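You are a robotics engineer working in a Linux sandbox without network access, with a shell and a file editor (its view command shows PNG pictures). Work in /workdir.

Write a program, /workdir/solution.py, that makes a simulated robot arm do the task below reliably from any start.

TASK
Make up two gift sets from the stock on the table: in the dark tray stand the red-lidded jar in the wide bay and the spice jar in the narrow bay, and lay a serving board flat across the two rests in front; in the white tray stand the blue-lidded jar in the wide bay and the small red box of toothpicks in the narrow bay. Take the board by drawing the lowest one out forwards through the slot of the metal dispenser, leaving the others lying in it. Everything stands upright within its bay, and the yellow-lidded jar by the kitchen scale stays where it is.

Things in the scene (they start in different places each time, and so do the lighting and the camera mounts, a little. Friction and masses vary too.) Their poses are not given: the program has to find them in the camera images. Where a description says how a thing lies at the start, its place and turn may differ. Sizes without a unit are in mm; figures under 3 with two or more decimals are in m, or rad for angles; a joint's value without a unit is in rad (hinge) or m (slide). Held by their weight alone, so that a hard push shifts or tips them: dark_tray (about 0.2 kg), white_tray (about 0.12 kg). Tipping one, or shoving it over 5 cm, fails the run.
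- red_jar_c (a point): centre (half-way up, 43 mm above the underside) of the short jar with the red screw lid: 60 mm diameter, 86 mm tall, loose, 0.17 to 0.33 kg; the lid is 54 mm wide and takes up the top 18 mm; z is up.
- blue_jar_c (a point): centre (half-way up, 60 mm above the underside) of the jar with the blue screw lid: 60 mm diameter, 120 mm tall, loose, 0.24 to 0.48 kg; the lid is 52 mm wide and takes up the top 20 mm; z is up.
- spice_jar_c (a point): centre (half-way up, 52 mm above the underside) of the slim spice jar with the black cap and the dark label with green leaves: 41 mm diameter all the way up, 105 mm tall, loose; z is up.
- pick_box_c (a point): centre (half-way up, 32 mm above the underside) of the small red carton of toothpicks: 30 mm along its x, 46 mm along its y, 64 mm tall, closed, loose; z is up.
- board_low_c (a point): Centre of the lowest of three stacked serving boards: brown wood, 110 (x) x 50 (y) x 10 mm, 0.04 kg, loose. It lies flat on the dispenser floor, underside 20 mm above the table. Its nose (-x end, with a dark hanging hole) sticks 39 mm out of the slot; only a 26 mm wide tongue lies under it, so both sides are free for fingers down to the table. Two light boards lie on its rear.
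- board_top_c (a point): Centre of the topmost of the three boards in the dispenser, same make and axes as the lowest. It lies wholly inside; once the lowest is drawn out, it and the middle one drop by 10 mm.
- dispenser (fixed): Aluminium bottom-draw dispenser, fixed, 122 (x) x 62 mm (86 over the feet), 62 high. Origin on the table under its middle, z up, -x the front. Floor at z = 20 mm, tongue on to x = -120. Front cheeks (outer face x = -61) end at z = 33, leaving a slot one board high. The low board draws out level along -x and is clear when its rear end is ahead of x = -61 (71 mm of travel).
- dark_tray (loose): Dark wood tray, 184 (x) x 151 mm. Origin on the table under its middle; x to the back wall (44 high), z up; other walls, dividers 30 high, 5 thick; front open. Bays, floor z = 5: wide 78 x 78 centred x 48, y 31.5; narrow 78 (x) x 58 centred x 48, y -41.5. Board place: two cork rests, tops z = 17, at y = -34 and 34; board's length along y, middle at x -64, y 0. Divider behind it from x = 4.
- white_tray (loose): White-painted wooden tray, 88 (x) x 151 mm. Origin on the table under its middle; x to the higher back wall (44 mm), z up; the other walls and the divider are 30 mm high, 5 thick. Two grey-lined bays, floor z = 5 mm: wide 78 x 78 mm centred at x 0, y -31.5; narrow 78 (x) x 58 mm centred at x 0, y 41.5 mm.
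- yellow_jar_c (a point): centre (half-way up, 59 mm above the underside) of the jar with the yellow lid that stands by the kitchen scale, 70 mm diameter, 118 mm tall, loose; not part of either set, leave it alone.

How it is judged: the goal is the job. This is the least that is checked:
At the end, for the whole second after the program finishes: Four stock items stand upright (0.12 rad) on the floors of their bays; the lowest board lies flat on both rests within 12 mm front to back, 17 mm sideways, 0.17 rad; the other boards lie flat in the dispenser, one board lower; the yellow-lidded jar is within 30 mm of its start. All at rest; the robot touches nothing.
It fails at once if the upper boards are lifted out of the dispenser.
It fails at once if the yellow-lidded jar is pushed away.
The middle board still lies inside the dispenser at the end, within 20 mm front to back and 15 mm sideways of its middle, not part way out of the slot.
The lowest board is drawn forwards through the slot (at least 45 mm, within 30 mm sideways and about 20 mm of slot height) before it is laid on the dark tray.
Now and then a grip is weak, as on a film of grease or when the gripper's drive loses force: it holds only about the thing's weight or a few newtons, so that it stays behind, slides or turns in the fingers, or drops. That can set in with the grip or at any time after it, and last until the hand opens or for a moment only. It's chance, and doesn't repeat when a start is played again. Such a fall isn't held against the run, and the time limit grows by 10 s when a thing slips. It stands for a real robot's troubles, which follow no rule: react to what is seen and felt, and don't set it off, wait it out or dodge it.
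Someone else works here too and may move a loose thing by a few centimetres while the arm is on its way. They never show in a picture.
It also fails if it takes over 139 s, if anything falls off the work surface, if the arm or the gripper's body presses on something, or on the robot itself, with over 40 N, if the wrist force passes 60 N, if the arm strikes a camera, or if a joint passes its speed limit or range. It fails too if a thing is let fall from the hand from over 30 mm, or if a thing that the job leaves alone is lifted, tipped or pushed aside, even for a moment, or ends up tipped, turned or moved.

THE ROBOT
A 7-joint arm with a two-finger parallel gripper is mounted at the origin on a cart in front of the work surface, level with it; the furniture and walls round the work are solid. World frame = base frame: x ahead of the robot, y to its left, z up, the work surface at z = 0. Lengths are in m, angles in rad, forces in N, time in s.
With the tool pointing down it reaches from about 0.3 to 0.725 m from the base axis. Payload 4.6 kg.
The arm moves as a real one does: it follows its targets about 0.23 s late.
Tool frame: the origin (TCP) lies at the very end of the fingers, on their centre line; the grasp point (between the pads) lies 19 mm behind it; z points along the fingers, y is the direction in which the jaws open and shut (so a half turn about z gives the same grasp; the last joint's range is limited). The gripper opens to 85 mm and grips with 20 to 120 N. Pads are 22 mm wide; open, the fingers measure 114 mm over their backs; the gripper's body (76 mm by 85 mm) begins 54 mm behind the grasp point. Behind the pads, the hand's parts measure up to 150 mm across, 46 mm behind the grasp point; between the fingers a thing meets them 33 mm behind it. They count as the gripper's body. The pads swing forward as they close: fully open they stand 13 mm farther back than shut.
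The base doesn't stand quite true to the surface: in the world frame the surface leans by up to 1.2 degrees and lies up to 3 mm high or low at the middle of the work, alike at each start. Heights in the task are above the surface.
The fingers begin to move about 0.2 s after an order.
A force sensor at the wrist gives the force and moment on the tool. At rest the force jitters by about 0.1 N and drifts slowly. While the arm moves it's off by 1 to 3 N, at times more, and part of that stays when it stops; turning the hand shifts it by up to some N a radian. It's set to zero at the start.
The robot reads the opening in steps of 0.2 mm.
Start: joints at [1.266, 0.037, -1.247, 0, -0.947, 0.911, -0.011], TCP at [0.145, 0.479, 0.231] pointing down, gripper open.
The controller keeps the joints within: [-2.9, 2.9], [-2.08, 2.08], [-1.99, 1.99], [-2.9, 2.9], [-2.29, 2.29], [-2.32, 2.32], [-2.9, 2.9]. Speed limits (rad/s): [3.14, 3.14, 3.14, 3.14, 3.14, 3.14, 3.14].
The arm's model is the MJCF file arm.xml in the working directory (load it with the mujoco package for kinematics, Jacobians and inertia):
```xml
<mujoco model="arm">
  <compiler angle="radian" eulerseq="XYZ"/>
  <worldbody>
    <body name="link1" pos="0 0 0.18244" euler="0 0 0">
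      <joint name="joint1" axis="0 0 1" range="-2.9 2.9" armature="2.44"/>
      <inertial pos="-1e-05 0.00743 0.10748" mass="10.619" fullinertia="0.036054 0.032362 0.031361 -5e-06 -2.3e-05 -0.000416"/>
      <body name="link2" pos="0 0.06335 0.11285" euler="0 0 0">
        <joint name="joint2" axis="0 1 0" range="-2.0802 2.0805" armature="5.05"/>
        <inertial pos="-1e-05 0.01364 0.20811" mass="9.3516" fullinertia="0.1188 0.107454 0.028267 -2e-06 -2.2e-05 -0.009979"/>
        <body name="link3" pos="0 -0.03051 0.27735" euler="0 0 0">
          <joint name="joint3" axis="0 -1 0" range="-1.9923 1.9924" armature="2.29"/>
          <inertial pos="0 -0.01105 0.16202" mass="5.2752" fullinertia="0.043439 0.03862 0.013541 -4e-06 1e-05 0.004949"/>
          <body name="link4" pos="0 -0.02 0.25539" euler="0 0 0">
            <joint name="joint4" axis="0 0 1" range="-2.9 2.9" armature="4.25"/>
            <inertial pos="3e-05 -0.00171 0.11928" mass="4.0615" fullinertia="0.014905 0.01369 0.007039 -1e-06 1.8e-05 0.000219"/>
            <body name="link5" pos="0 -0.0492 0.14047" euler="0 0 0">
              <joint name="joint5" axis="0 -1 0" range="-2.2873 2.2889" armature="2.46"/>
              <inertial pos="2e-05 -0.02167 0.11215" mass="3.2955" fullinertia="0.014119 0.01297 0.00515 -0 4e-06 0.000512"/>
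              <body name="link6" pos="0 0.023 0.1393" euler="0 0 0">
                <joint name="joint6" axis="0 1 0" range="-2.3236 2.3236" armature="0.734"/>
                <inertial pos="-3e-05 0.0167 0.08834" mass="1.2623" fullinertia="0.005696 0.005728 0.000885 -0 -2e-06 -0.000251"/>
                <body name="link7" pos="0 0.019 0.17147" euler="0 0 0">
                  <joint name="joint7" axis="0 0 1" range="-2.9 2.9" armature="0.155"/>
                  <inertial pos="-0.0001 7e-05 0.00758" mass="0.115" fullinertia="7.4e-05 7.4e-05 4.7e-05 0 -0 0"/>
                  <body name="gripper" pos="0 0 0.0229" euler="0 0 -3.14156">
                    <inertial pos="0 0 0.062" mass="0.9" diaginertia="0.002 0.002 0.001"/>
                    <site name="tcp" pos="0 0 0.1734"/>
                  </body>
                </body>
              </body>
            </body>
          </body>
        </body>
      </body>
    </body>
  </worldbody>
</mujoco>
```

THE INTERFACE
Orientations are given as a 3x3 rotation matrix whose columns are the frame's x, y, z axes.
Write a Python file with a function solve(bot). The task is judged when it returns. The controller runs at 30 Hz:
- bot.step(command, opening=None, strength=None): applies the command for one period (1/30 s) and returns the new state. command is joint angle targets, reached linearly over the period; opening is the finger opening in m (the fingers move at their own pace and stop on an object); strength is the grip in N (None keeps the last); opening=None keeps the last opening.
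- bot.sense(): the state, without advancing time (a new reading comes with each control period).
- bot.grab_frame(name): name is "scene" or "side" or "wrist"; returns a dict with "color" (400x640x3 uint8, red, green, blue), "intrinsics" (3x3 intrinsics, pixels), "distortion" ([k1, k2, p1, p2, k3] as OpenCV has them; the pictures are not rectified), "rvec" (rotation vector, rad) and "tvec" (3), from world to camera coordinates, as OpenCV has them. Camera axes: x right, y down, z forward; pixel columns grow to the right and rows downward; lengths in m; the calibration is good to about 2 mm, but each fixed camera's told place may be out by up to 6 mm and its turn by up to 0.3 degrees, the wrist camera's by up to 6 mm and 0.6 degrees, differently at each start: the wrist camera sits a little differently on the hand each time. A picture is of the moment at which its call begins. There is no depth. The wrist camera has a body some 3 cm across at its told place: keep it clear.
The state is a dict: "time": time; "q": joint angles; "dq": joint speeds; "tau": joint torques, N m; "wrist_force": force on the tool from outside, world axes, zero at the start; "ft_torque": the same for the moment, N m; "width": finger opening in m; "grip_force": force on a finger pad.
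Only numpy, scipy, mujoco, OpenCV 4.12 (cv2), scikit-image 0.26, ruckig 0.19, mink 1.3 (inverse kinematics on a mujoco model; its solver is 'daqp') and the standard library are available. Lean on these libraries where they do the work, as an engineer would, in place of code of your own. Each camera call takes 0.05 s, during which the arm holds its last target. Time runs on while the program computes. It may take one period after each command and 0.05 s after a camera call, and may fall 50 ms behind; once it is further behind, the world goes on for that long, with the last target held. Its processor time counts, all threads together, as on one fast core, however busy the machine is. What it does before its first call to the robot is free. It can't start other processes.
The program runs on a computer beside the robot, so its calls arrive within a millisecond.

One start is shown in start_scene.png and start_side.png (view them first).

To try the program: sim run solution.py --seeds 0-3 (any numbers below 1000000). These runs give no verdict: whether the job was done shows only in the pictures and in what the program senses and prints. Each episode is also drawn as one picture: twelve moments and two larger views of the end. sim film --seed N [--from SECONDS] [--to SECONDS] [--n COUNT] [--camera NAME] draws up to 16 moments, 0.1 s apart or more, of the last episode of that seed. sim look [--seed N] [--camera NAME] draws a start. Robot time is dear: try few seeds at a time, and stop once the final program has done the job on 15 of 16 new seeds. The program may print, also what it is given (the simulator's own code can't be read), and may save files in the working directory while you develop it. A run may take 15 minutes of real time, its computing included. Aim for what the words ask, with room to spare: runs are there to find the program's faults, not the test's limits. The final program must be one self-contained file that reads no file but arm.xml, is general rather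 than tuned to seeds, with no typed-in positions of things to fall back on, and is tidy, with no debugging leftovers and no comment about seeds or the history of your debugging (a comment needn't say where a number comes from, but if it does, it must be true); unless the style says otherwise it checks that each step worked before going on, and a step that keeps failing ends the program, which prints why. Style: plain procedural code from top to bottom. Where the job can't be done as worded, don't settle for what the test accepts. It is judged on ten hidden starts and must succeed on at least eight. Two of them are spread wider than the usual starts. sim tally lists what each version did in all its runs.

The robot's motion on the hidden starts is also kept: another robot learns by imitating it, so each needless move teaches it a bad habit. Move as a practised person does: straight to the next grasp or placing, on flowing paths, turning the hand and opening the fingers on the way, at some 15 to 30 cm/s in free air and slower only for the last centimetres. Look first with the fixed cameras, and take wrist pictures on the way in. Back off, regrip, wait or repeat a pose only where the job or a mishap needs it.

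View /workdir/start_scene.png

View /workdir/start_side.png

```bash
cd /workdir; ls -la; sim --help; nproc; free -g; python -V; pip list 2>/dev/null
```

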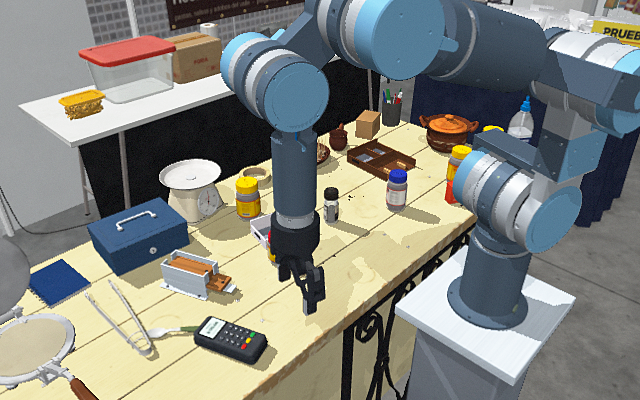

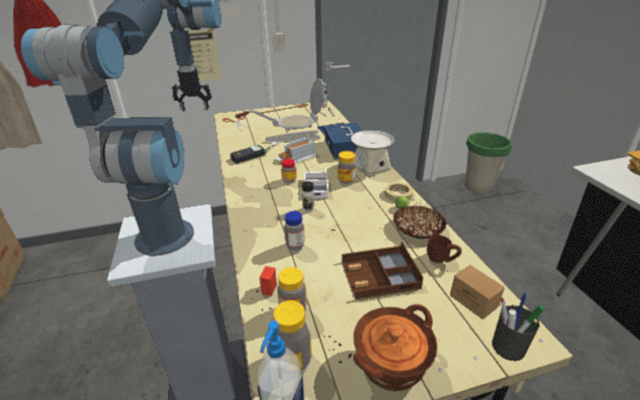

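```text
total 912
drwxr-xr-x  3 agent agent   4096 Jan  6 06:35 .
drwxr-xr-x 23 root  root    4096 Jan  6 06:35 ..
-rw-r--r--  1 agent agent   2422 Jan  1  1970 arm.xml
drwxr-xr-x  2 agent agent   4096 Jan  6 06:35 pics
-rw-r--r--  1 agent agent 475630 Jan  1  1970 start_scene.png
-rw-r--r--  1 agent agent 437474 Jan  1  1970 start_side.png
usage: sim [-h] {run,look,film,tally} ...

positional arguments:
  {run,look,film,tally}

options:
  -h, --help            show this help message and exit
4
               total        used        free      shared  buff/cache   available
Mem:               7           0           6           0           0           7
Swap:              0           0           0
Python 3.13.15
```

```bash
cd /workdir; for c in run look film tally; do sim $c --help; done; ls pics; python -c "
import cv2, mujoco, mink, ruckig, scipy, skimage, numpy; print(cv2.__version__, mujoco.__version__, scipy.__version__, numpy.__version__)"; python -c "import matplotlib"; python -c "import PIL"
```

```bash
cd /workdir; time sim look --seed 1; ls -la pics
```

```text
usage: sim run [-h] [--seeds SEEDS] [--film] program

positional arguments:
  program

options:
  -h, --help     show this help message and exit
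  --seeds SEEDS
  --film
usage: sim look [-h] [--seed SEED] [--camera CAMERA]

options:
  -h, --help       show this help message and exit
  --seed SEED
  --camera CAMERA
usage: sim film [-h] [--seed SEED] [--from START] [--to STOP] [--n N]
                [--camera CAMERA]

options:
  -h, --help       show this help message and exit
  --seed SEED
  --from START
  --to STOP
  --n N
  --camera CAMERA
usage: sim tally [-h] [program]

positional arguments:
  program

options:
  -h, --help  show this help message and exit
4.12.0 3.10.0 1.16.1 2.3.5
Traceback (most recent call last):
  File "<string>", line 1, in <module>
    import matplotlib
ModuleNotFoundError: No module named 'matplotlib'
```

```text
picture: /workdir/pics/look_1.png
total 464
drwxr-xr-x 2 agent agent   4096 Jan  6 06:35 .
drwxr-xr-x 3 agent agent   4096 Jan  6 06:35 ..
-rw-r--r-- 1 agent agent 465677 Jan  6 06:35 look_1.png

real	0m5.385s
user	0m0.031s
sys	0m0.003s
```

View /workdir/pics/look_1.png

```bash
cd /workdir; mkdir -p dev data; cat > dev/cap.py <<'E'
import numpy as np, pickle, os, time
def solve(bot):
    s=bot.sense()
    d={n:bot.grab_frame(n) for n in ("scene","side","wrist")}
    d['state']=s
    k=len([f for f in os.listdir('/workdir/data') if f.startswith('s')])
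    pickle.dump(d,open('/workdir/data/s%03d.pkl'%k,'wb'))
    np.set_printoptions(precision=4,suppress=True)
    print(k,s)
    for n in ("scene","side","wrist"):
        print(n,{a:b for a,b in d[n].items() if a!='color'})
E
time sim run dev/cap.py --seeds 0; ls data pics
```

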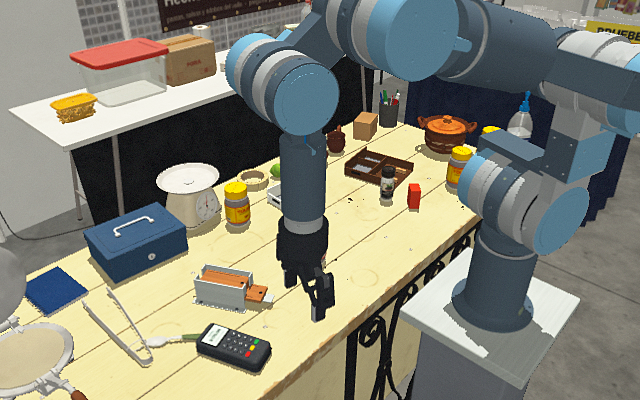

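```text
seed 0: ran (1.45 s)
  peaks (forces smoothed over 0.04 s; joint_speed as a share of its limit): {'wrist_N': 0.04, 'joint_speed': 0.0}
  printed:
    0 {'time': 0.0, 'q': array([ 1.2657,  0.0371, -1.247 ,  0.0001, -0.9472,  0.9107, -0.0113]), 'dq': array([-0.0006, -0.0011,  0.0001, -0.0001,  0.0005,  0.001 , -0.0001]), 'tau': array([ -0.1718, -54.9144,  52.6312,  -2.4669,   7.2292,  -0.0329,
             0.0066]), 'wrist_force': array([0., 0., 0.]), 'ft_torque': array([-0.002 , -0.0013, -0.003 ]), 'grip_force': 0.0, 'width': 0.08547}
    scene {'intrinsics': array([[507.7396,   0.    , 316.5598],
           [  0.    , 507.7396, 200.3619],
           [  0.    ,   0.    ,   1.    ]]), 'distortion': array([-0.0143,  0.    ,  0.    ,  0.    ,  0.    ]), 'rvec': array([ 0.8557, -2.3341,  1.2754]), 'tvec': array([0.3695, 0.224 , 1.1841])}
    side {'intrinsics': array([[381.2204,   0.    , 315.7078],
           [  0.    , 381.2204, 195.286 ],
           [  0.    ,   0.    ,   1.    ]]), 'distortion': array([-0.0103,  0.    ,  0.    ,  0.    ,  0.    ]), 'rvec': array([ 2.1218, -0.3161,  0.142 ]), 'tvec': array([-0.4906,  0.1411,  1.2343])}
    wrist {'intrinsics': array([[308.6937,   0.    , 322.0121],
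           [  0.    , 308.6937, 201.111 ],
           [  0.    ,   0.    ,   1.    ]]), 'distortion': array([-0.0109,  0.    ,  0.    ,  0.    ,  0.    ]), 'rvec': array([-2.8186,  0.4154,  0.0619]), 'tvec': array([-0.011 ,  0.4407,  0.524 ])}
1 run
data:
s000.pkl

pics:
look_1.png

real	0m5.195s
user	0m0.032s
sys	0m0.004s
```

```bash
cd /workdir; time sim run dev/cap.py --seeds 1-7 | grep -v "^ *\[" | cut -c1-250 | grep -E "seed|rvec"; cat > dev/mont.py <<'E'
import pickle,cv2,numpy as np,glob
fs=sorted(glob.glob('data/s*.pkl'))
D=[pickle.load(open(f,'rb')) for f in fs]
for n in ('scene','side','wrist'):
    ims=[d[n]['color'][:,:,::-1] for d in D[:8]]
    cv2.imwrite(f'pics/m_{n}.png',np.vstack([np.hstack(ims[i:i+2]) for i in range(0,8,2)]))
E
python dev/mont.py
```

View /workdir/pics/m_side.png

View /workdir/pics/m_scene.png

View /workdir/pics/m_wrist.png

```text
seed 1: ran (1.45 s)
seed 2: ran (1.45 s)
seed 3: ran (1.45 s)
seed 4: ran (1.45 s)
seed 5: ran (1.45 s)
seed 6: ran (1.45 s)
seed 7: ran (1.45 s)

real	0m11.915s
user	0m0.032s
sys	0m0.015s
```

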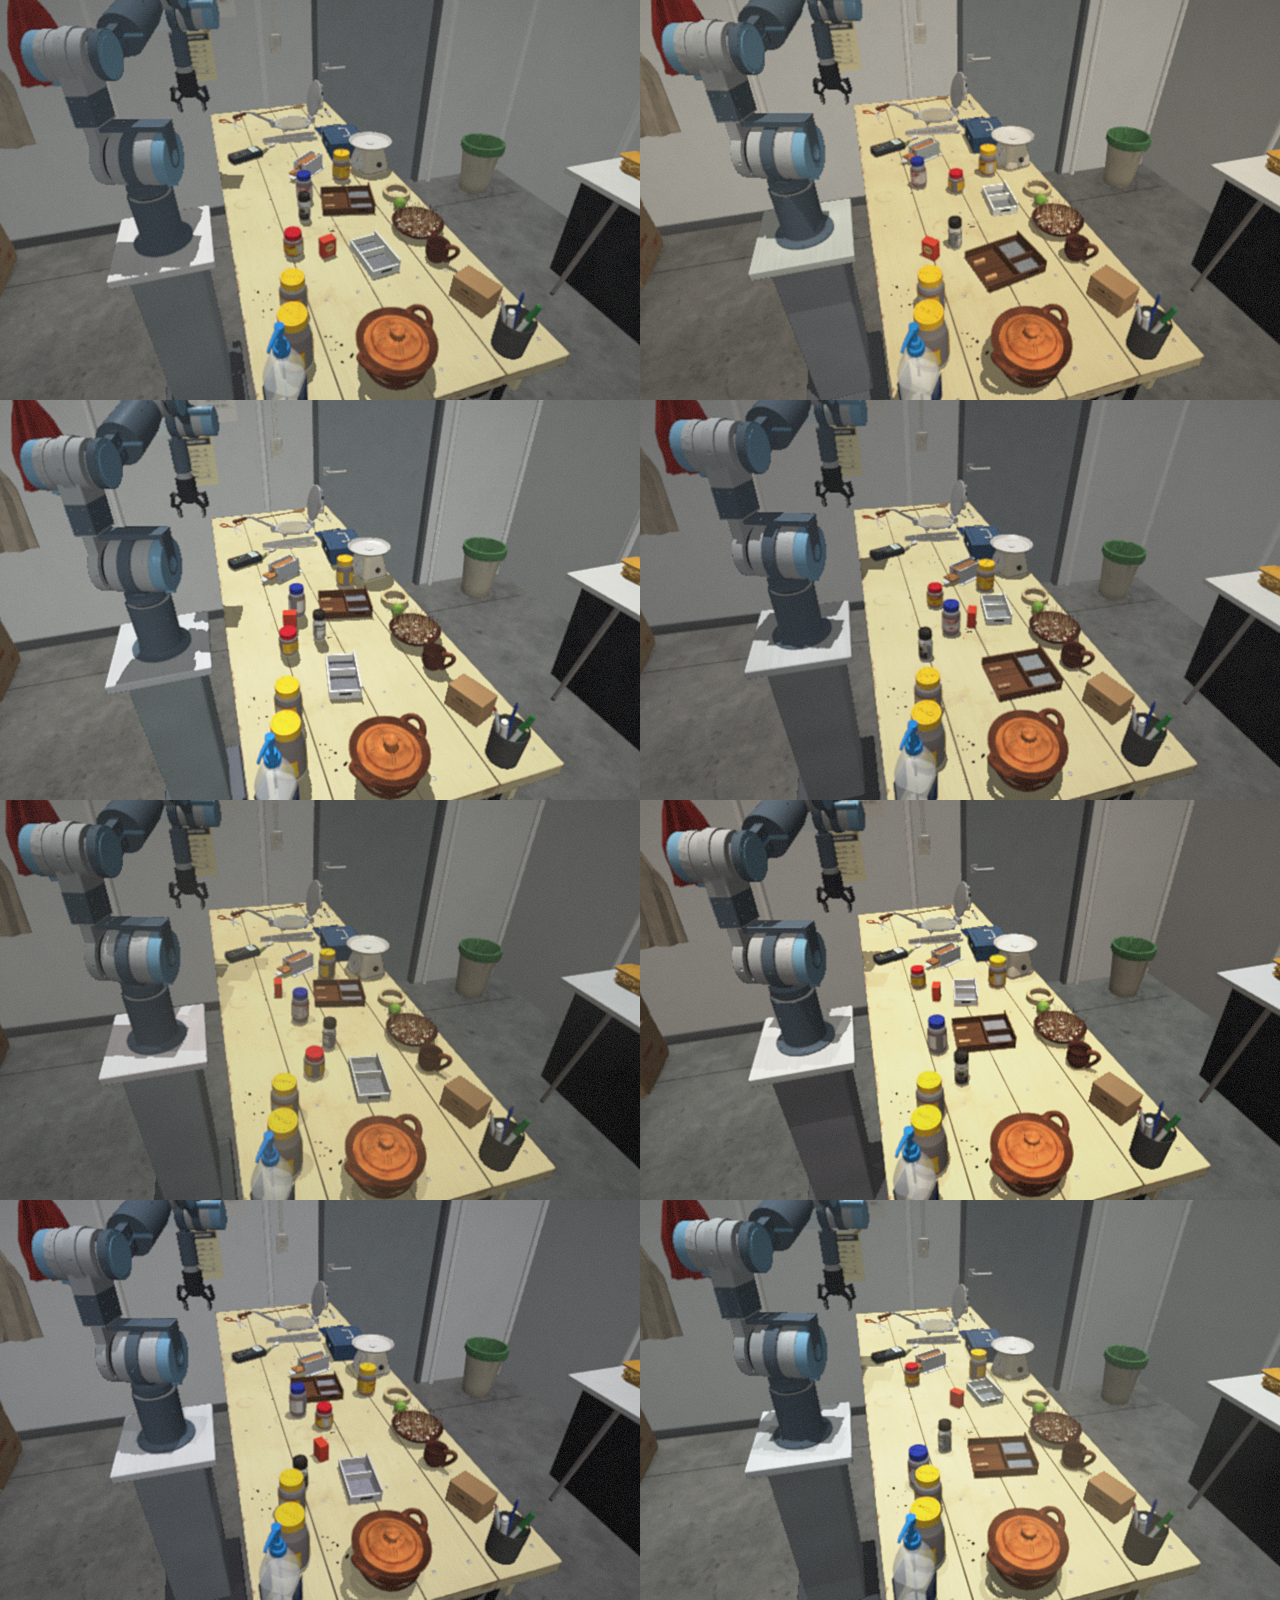

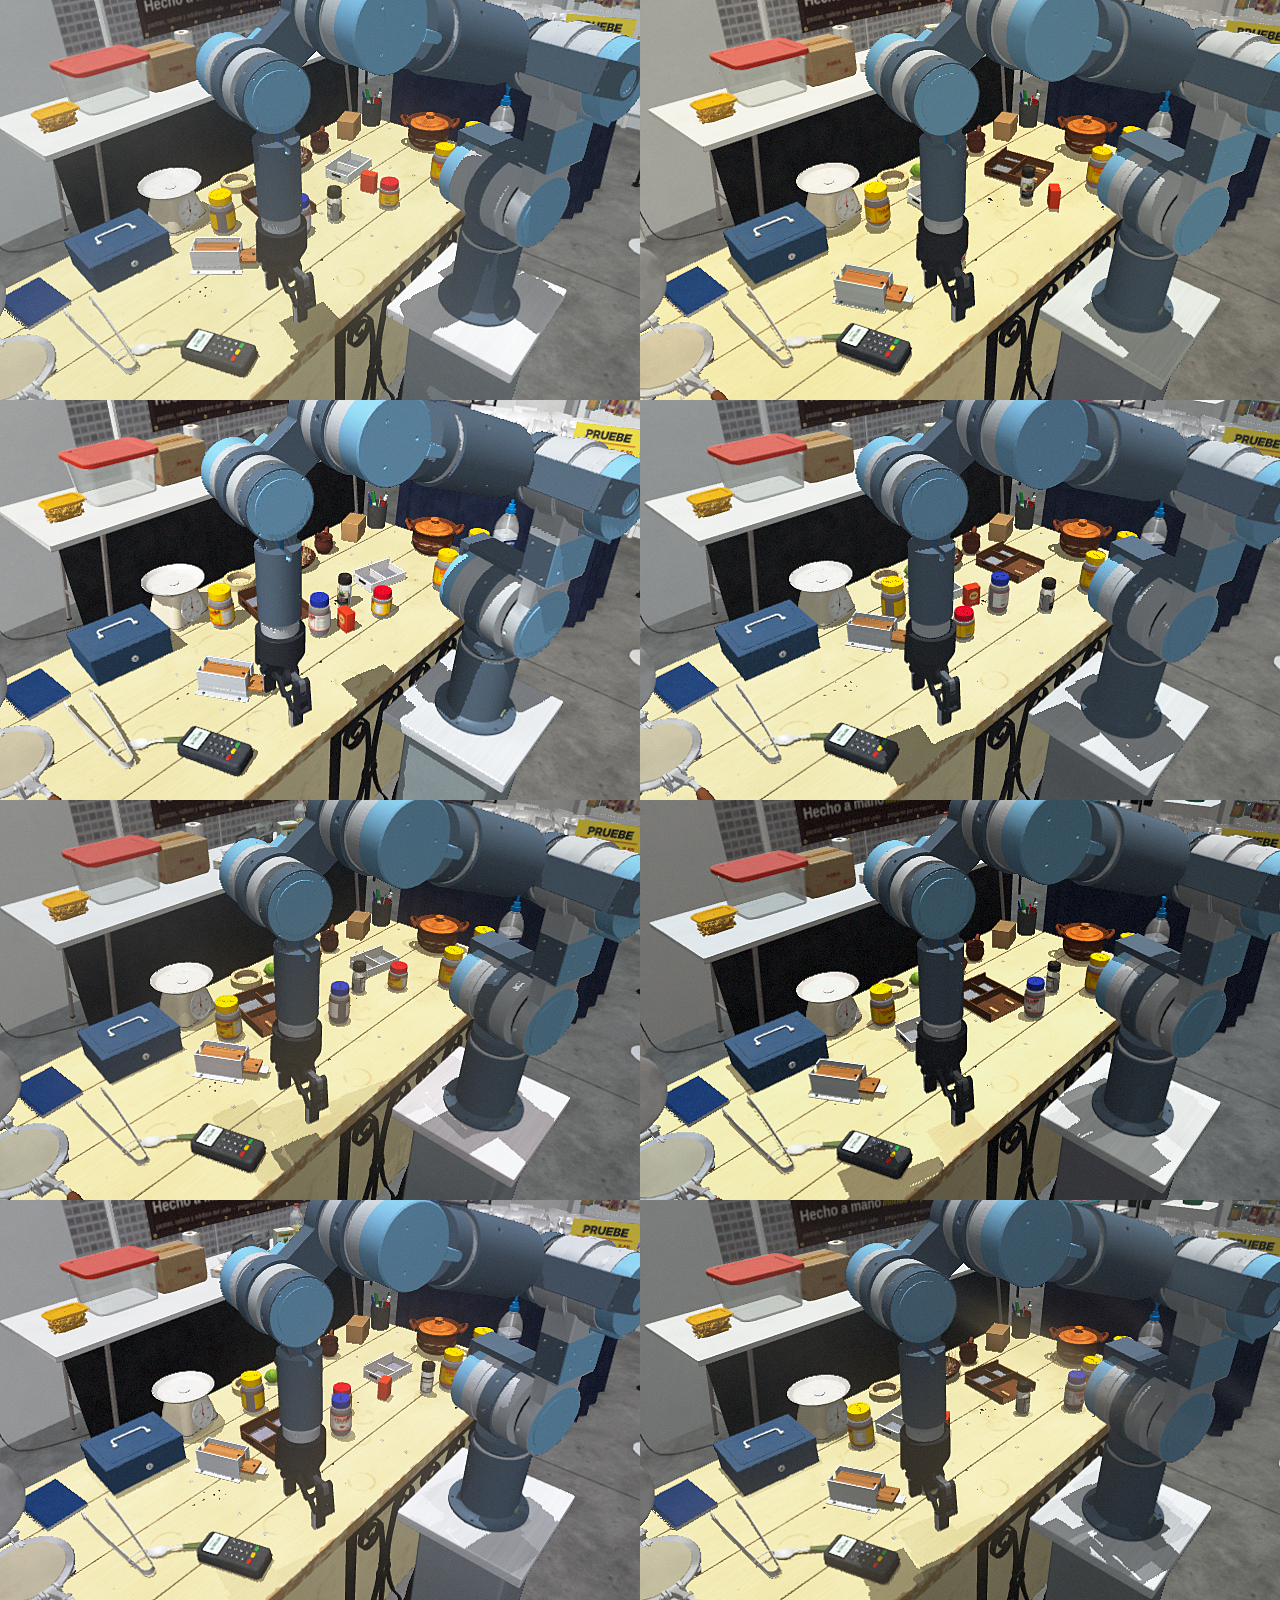

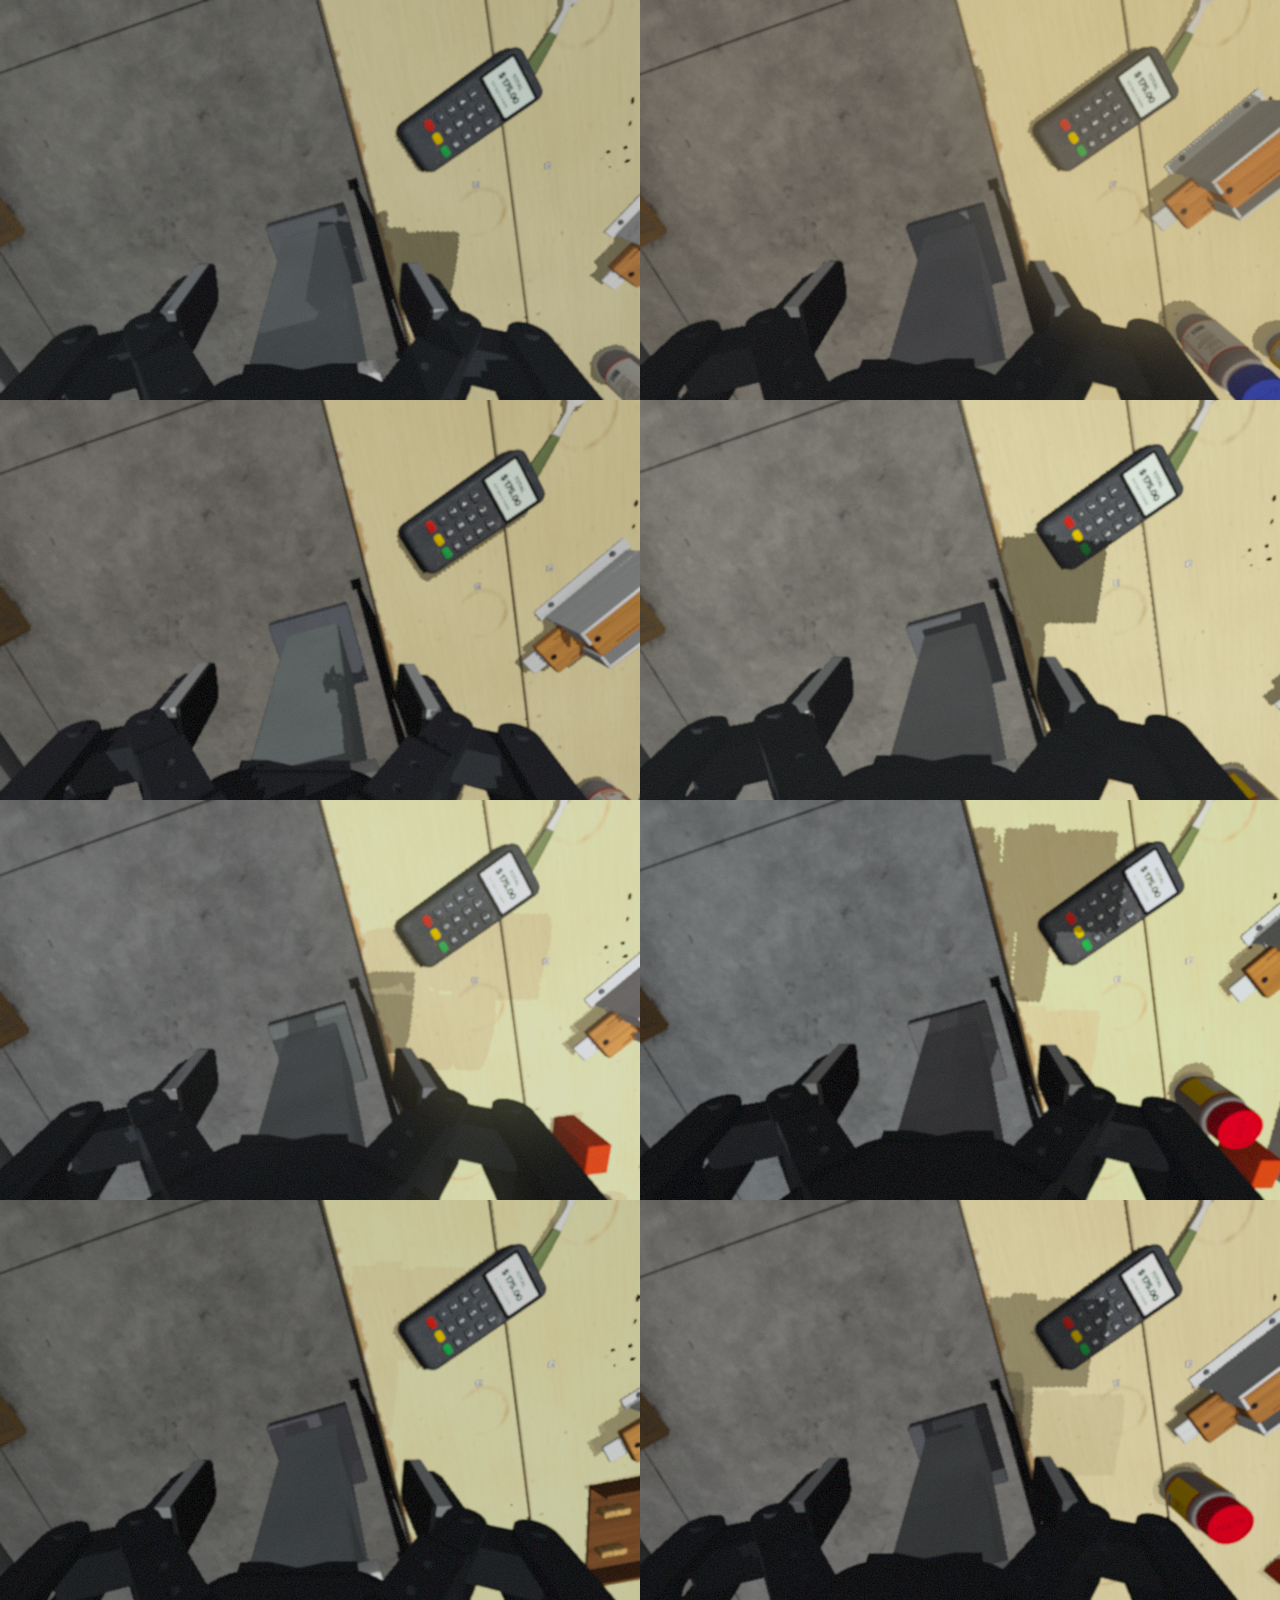

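```bash
cd /workdir; cat > dev/geo.py <<'E'
import pickle,cv2,numpy as np,glob,mujoco
np.set_printoptions(precision=4,suppress=True,linewidth=150)
m=mujoco.MjModel.from_xml_path('arm.xml');dd=mujoco.MjData(m)
D=[pickle.load(open(f,'rb')) for f in sorted(glob.glob('data/s*.pkl'))]
for d in D:
    dd.qpos[:]=d['state']['q'];mujoco.mj_kinematics(m,dd)
    p=dd.site_xpos[0];R=dd.site_xmat[0].reshape(3,3)
    for n in ('scene','side','wrist'):
        Rc=cv2.Rodrigues(d[n]['rvec'])[0];c=-Rc.T@d[n]['tvec']
        print(n,c,d[n]['intrinsics'][[0,0,1],[0,2,2]],d[n]['distortion'][0],end=' | ')
    print('\n   ',R.T@(c-p),(R.T@Rc.T).ravel())
print(p,R)
def ortho(f,z=0):
    xs=np.arange(0.85,0.15,-0.001);ys=np.arange(0.65,-0.65,-0.001)
    X,Y=np.meshgrid(xs,ys,indexing='ij');P=np.stack([X,Y,X*0+z],-1).reshape(-1,3)
    uv=cv2.projectPoints(P,f['rvec'],f['tvec'],f['intrinsics'],f['distortion'])[0].reshape(X.shape+(2,)).astype('f4')
    im=cv2.remap(f['color'][:,:,::-1],uv,None,cv2.INTER_CUBIC)
    for x in range(2,9):
        r=int(850-x*100);cv2.line(im,(0,r),(1300,r),(0,255,0));cv2.putText(im,str(x/10),(0,r),0,.5,(0,0,255))
    for y in range(-6,7):
        r=int(650-y*100);cv2.line(im,(r,0),(r,700),(0,255,0));cv2.putText(im,str(y/10),(r,15),0,.5,(0,0,255))
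    return im
cv2.imwrite('pics/o.png',np.vstack([ortho(D[2]['side']),ortho(D[2]['scene'])]))
E
python dev/geo.py
```

View /workdir/pics/o.png

```text
scene [-0.3016  0.9007  0.8286] [507.7396 316.5598 200.3619] -0.01429676702959741 | side [ 0.2183 -1.0658  0.7749] [381.2204 315.7078 195.286 ] -0.010290545335010644 | wrist [0.1762 0.5464 0.3732] [308.6937 322.0121 201.111 ] -0.01093349546090933 | 
    [ 0.0741  0.0104 -0.1421] [ 0.0011 -0.9569 -0.2904  1.      0.0011  0.0003  0.     -0.2904  0.9569]
scene [-0.2854  0.9191  0.831 ] [507.7396 316.5598 200.3619] -0.01429676702959741 | side [ 0.236  -1.0606  0.798 ] [381.2204 315.7078 195.286 ] -0.010290545335010644 | wrist [0.1762 0.5464 0.3732] [308.6937 322.0121 201.111 ] -0.01093349546090933 | 
    [ 0.0741  0.0104 -0.1421] [ 0.0011 -0.9569 -0.2904  1.      0.0011  0.0003  0.     -0.2904  0.9569]
scene [-0.3062  0.9005  0.8372] [507.7396 316.5598 200.3619] -0.01429676702959741 | side [ 0.241  -1.0657  0.7931] [381.2204 315.7078 195.286 ] -0.010290545335010644 | wrist [0.1762 0.5464 0.3732] [308.6937 322.0121 201.111 ] -0.01093349546090933 | 
    [ 0.0741  0.0104 -0.1421] [ 0.0011 -0.9569 -0.2904  1.      0.0011  0.0003  0.     -0.2904  0.9569]
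scene [-0.2966  0.9122  0.8413] [507.7396 316.5598 200.3619] -0.01429676702959741 | side [ 0.218  -1.0682  0.7899] [381.2204 315.7078 195.286 ] -0.010290545335010644 | wrist [0.1762 0.5464 0.3732] [308.6937 322.0121 201.111 ] -0.01093349546090933 | 
    [ 0.0741  0.0104 -0.1421] [ 0.0011 -0.9569 -0.2904  1.      0.0011  0.0003  0.     -0.2904  0.9569]
scene [-0.2901  0.9231  0.8527] [507.7396 316.5598 200.3619] -0.01429676702959741 | side [ 0.225  -1.0593  0.7986] [381.2204 315.7078 195.286 ] -0.010290545335010644 | wrist [0.1762 0.5464 0.3732] [308.6937 322.0121 201.111 ] -0.01093349546090933 | 
    [ 0.0741  0.0104 -0.1421] [ 0.0011 -0.9569 -0.2904  1.      0.0011  0.0003  0.     -0.2904  0.9569]
scene [-0.2946  0.9284  0.8296] [507.7396 316.5598 200.3619] -0.01429676702959741 | side [ 0.2469 -1.0709  0.7839] [381.2204 315.7078 195.286 ] -0.010290545335010644 | wrist [0.1762 0.5464 0.3732] [308.6937 322.0121 201.111 ] -0.01093349546090933 | 
    [ 0.0741  0.0104 -0.1421] [ 0.0011 -0.9569 -0.2904  1.      0.0011  0.0003  0.     -0.2904  0.9569]
scene [-0.2837  0.9288  0.8536] [507.7396 316.5598 200.3619] -0.01429676702959741 | side [ 0.2212 -1.0706  0.7992] [381.2204 315.7078 195.286 ] -0.010290545335010644 | wrist [0.1762 0.5464 0.3732] [308.6937 322.0121 201.111 ] -0.01093349546090933 | 
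    [ 0.0741  0.0104 -0.1421] [ 0.0011 -0.9569 -0.2904  1.      0.0011  0.0003  0.     -0.2904  0.9569]
scene [-0.3155  0.9073  0.8256] [507.7396 316.5598 200.3619] -0.01429676702959741 | side [ 0.22   -1.0849  0.7693] [381.2204 315.7078 195.286 ] -0.010290545335010644 | wrist [0.1762 0.5464 0.3732] [308.6937 322.0121 201.111 ] -0.01093349546090933 | 
    [ 0.0741  0.0104 -0.1421] [ 0.0011 -0.9569 -0.2904  1.      0.0011  0.0003  0.     -0.2904  0.9569]
[0.1447 0.4785 0.2311] [[ 0.2896  0.9571 -0.0002]
 [ 0.9571 -0.2896 -0.0004]
 [-0.0005 -0.0001 -1.    ]]
```

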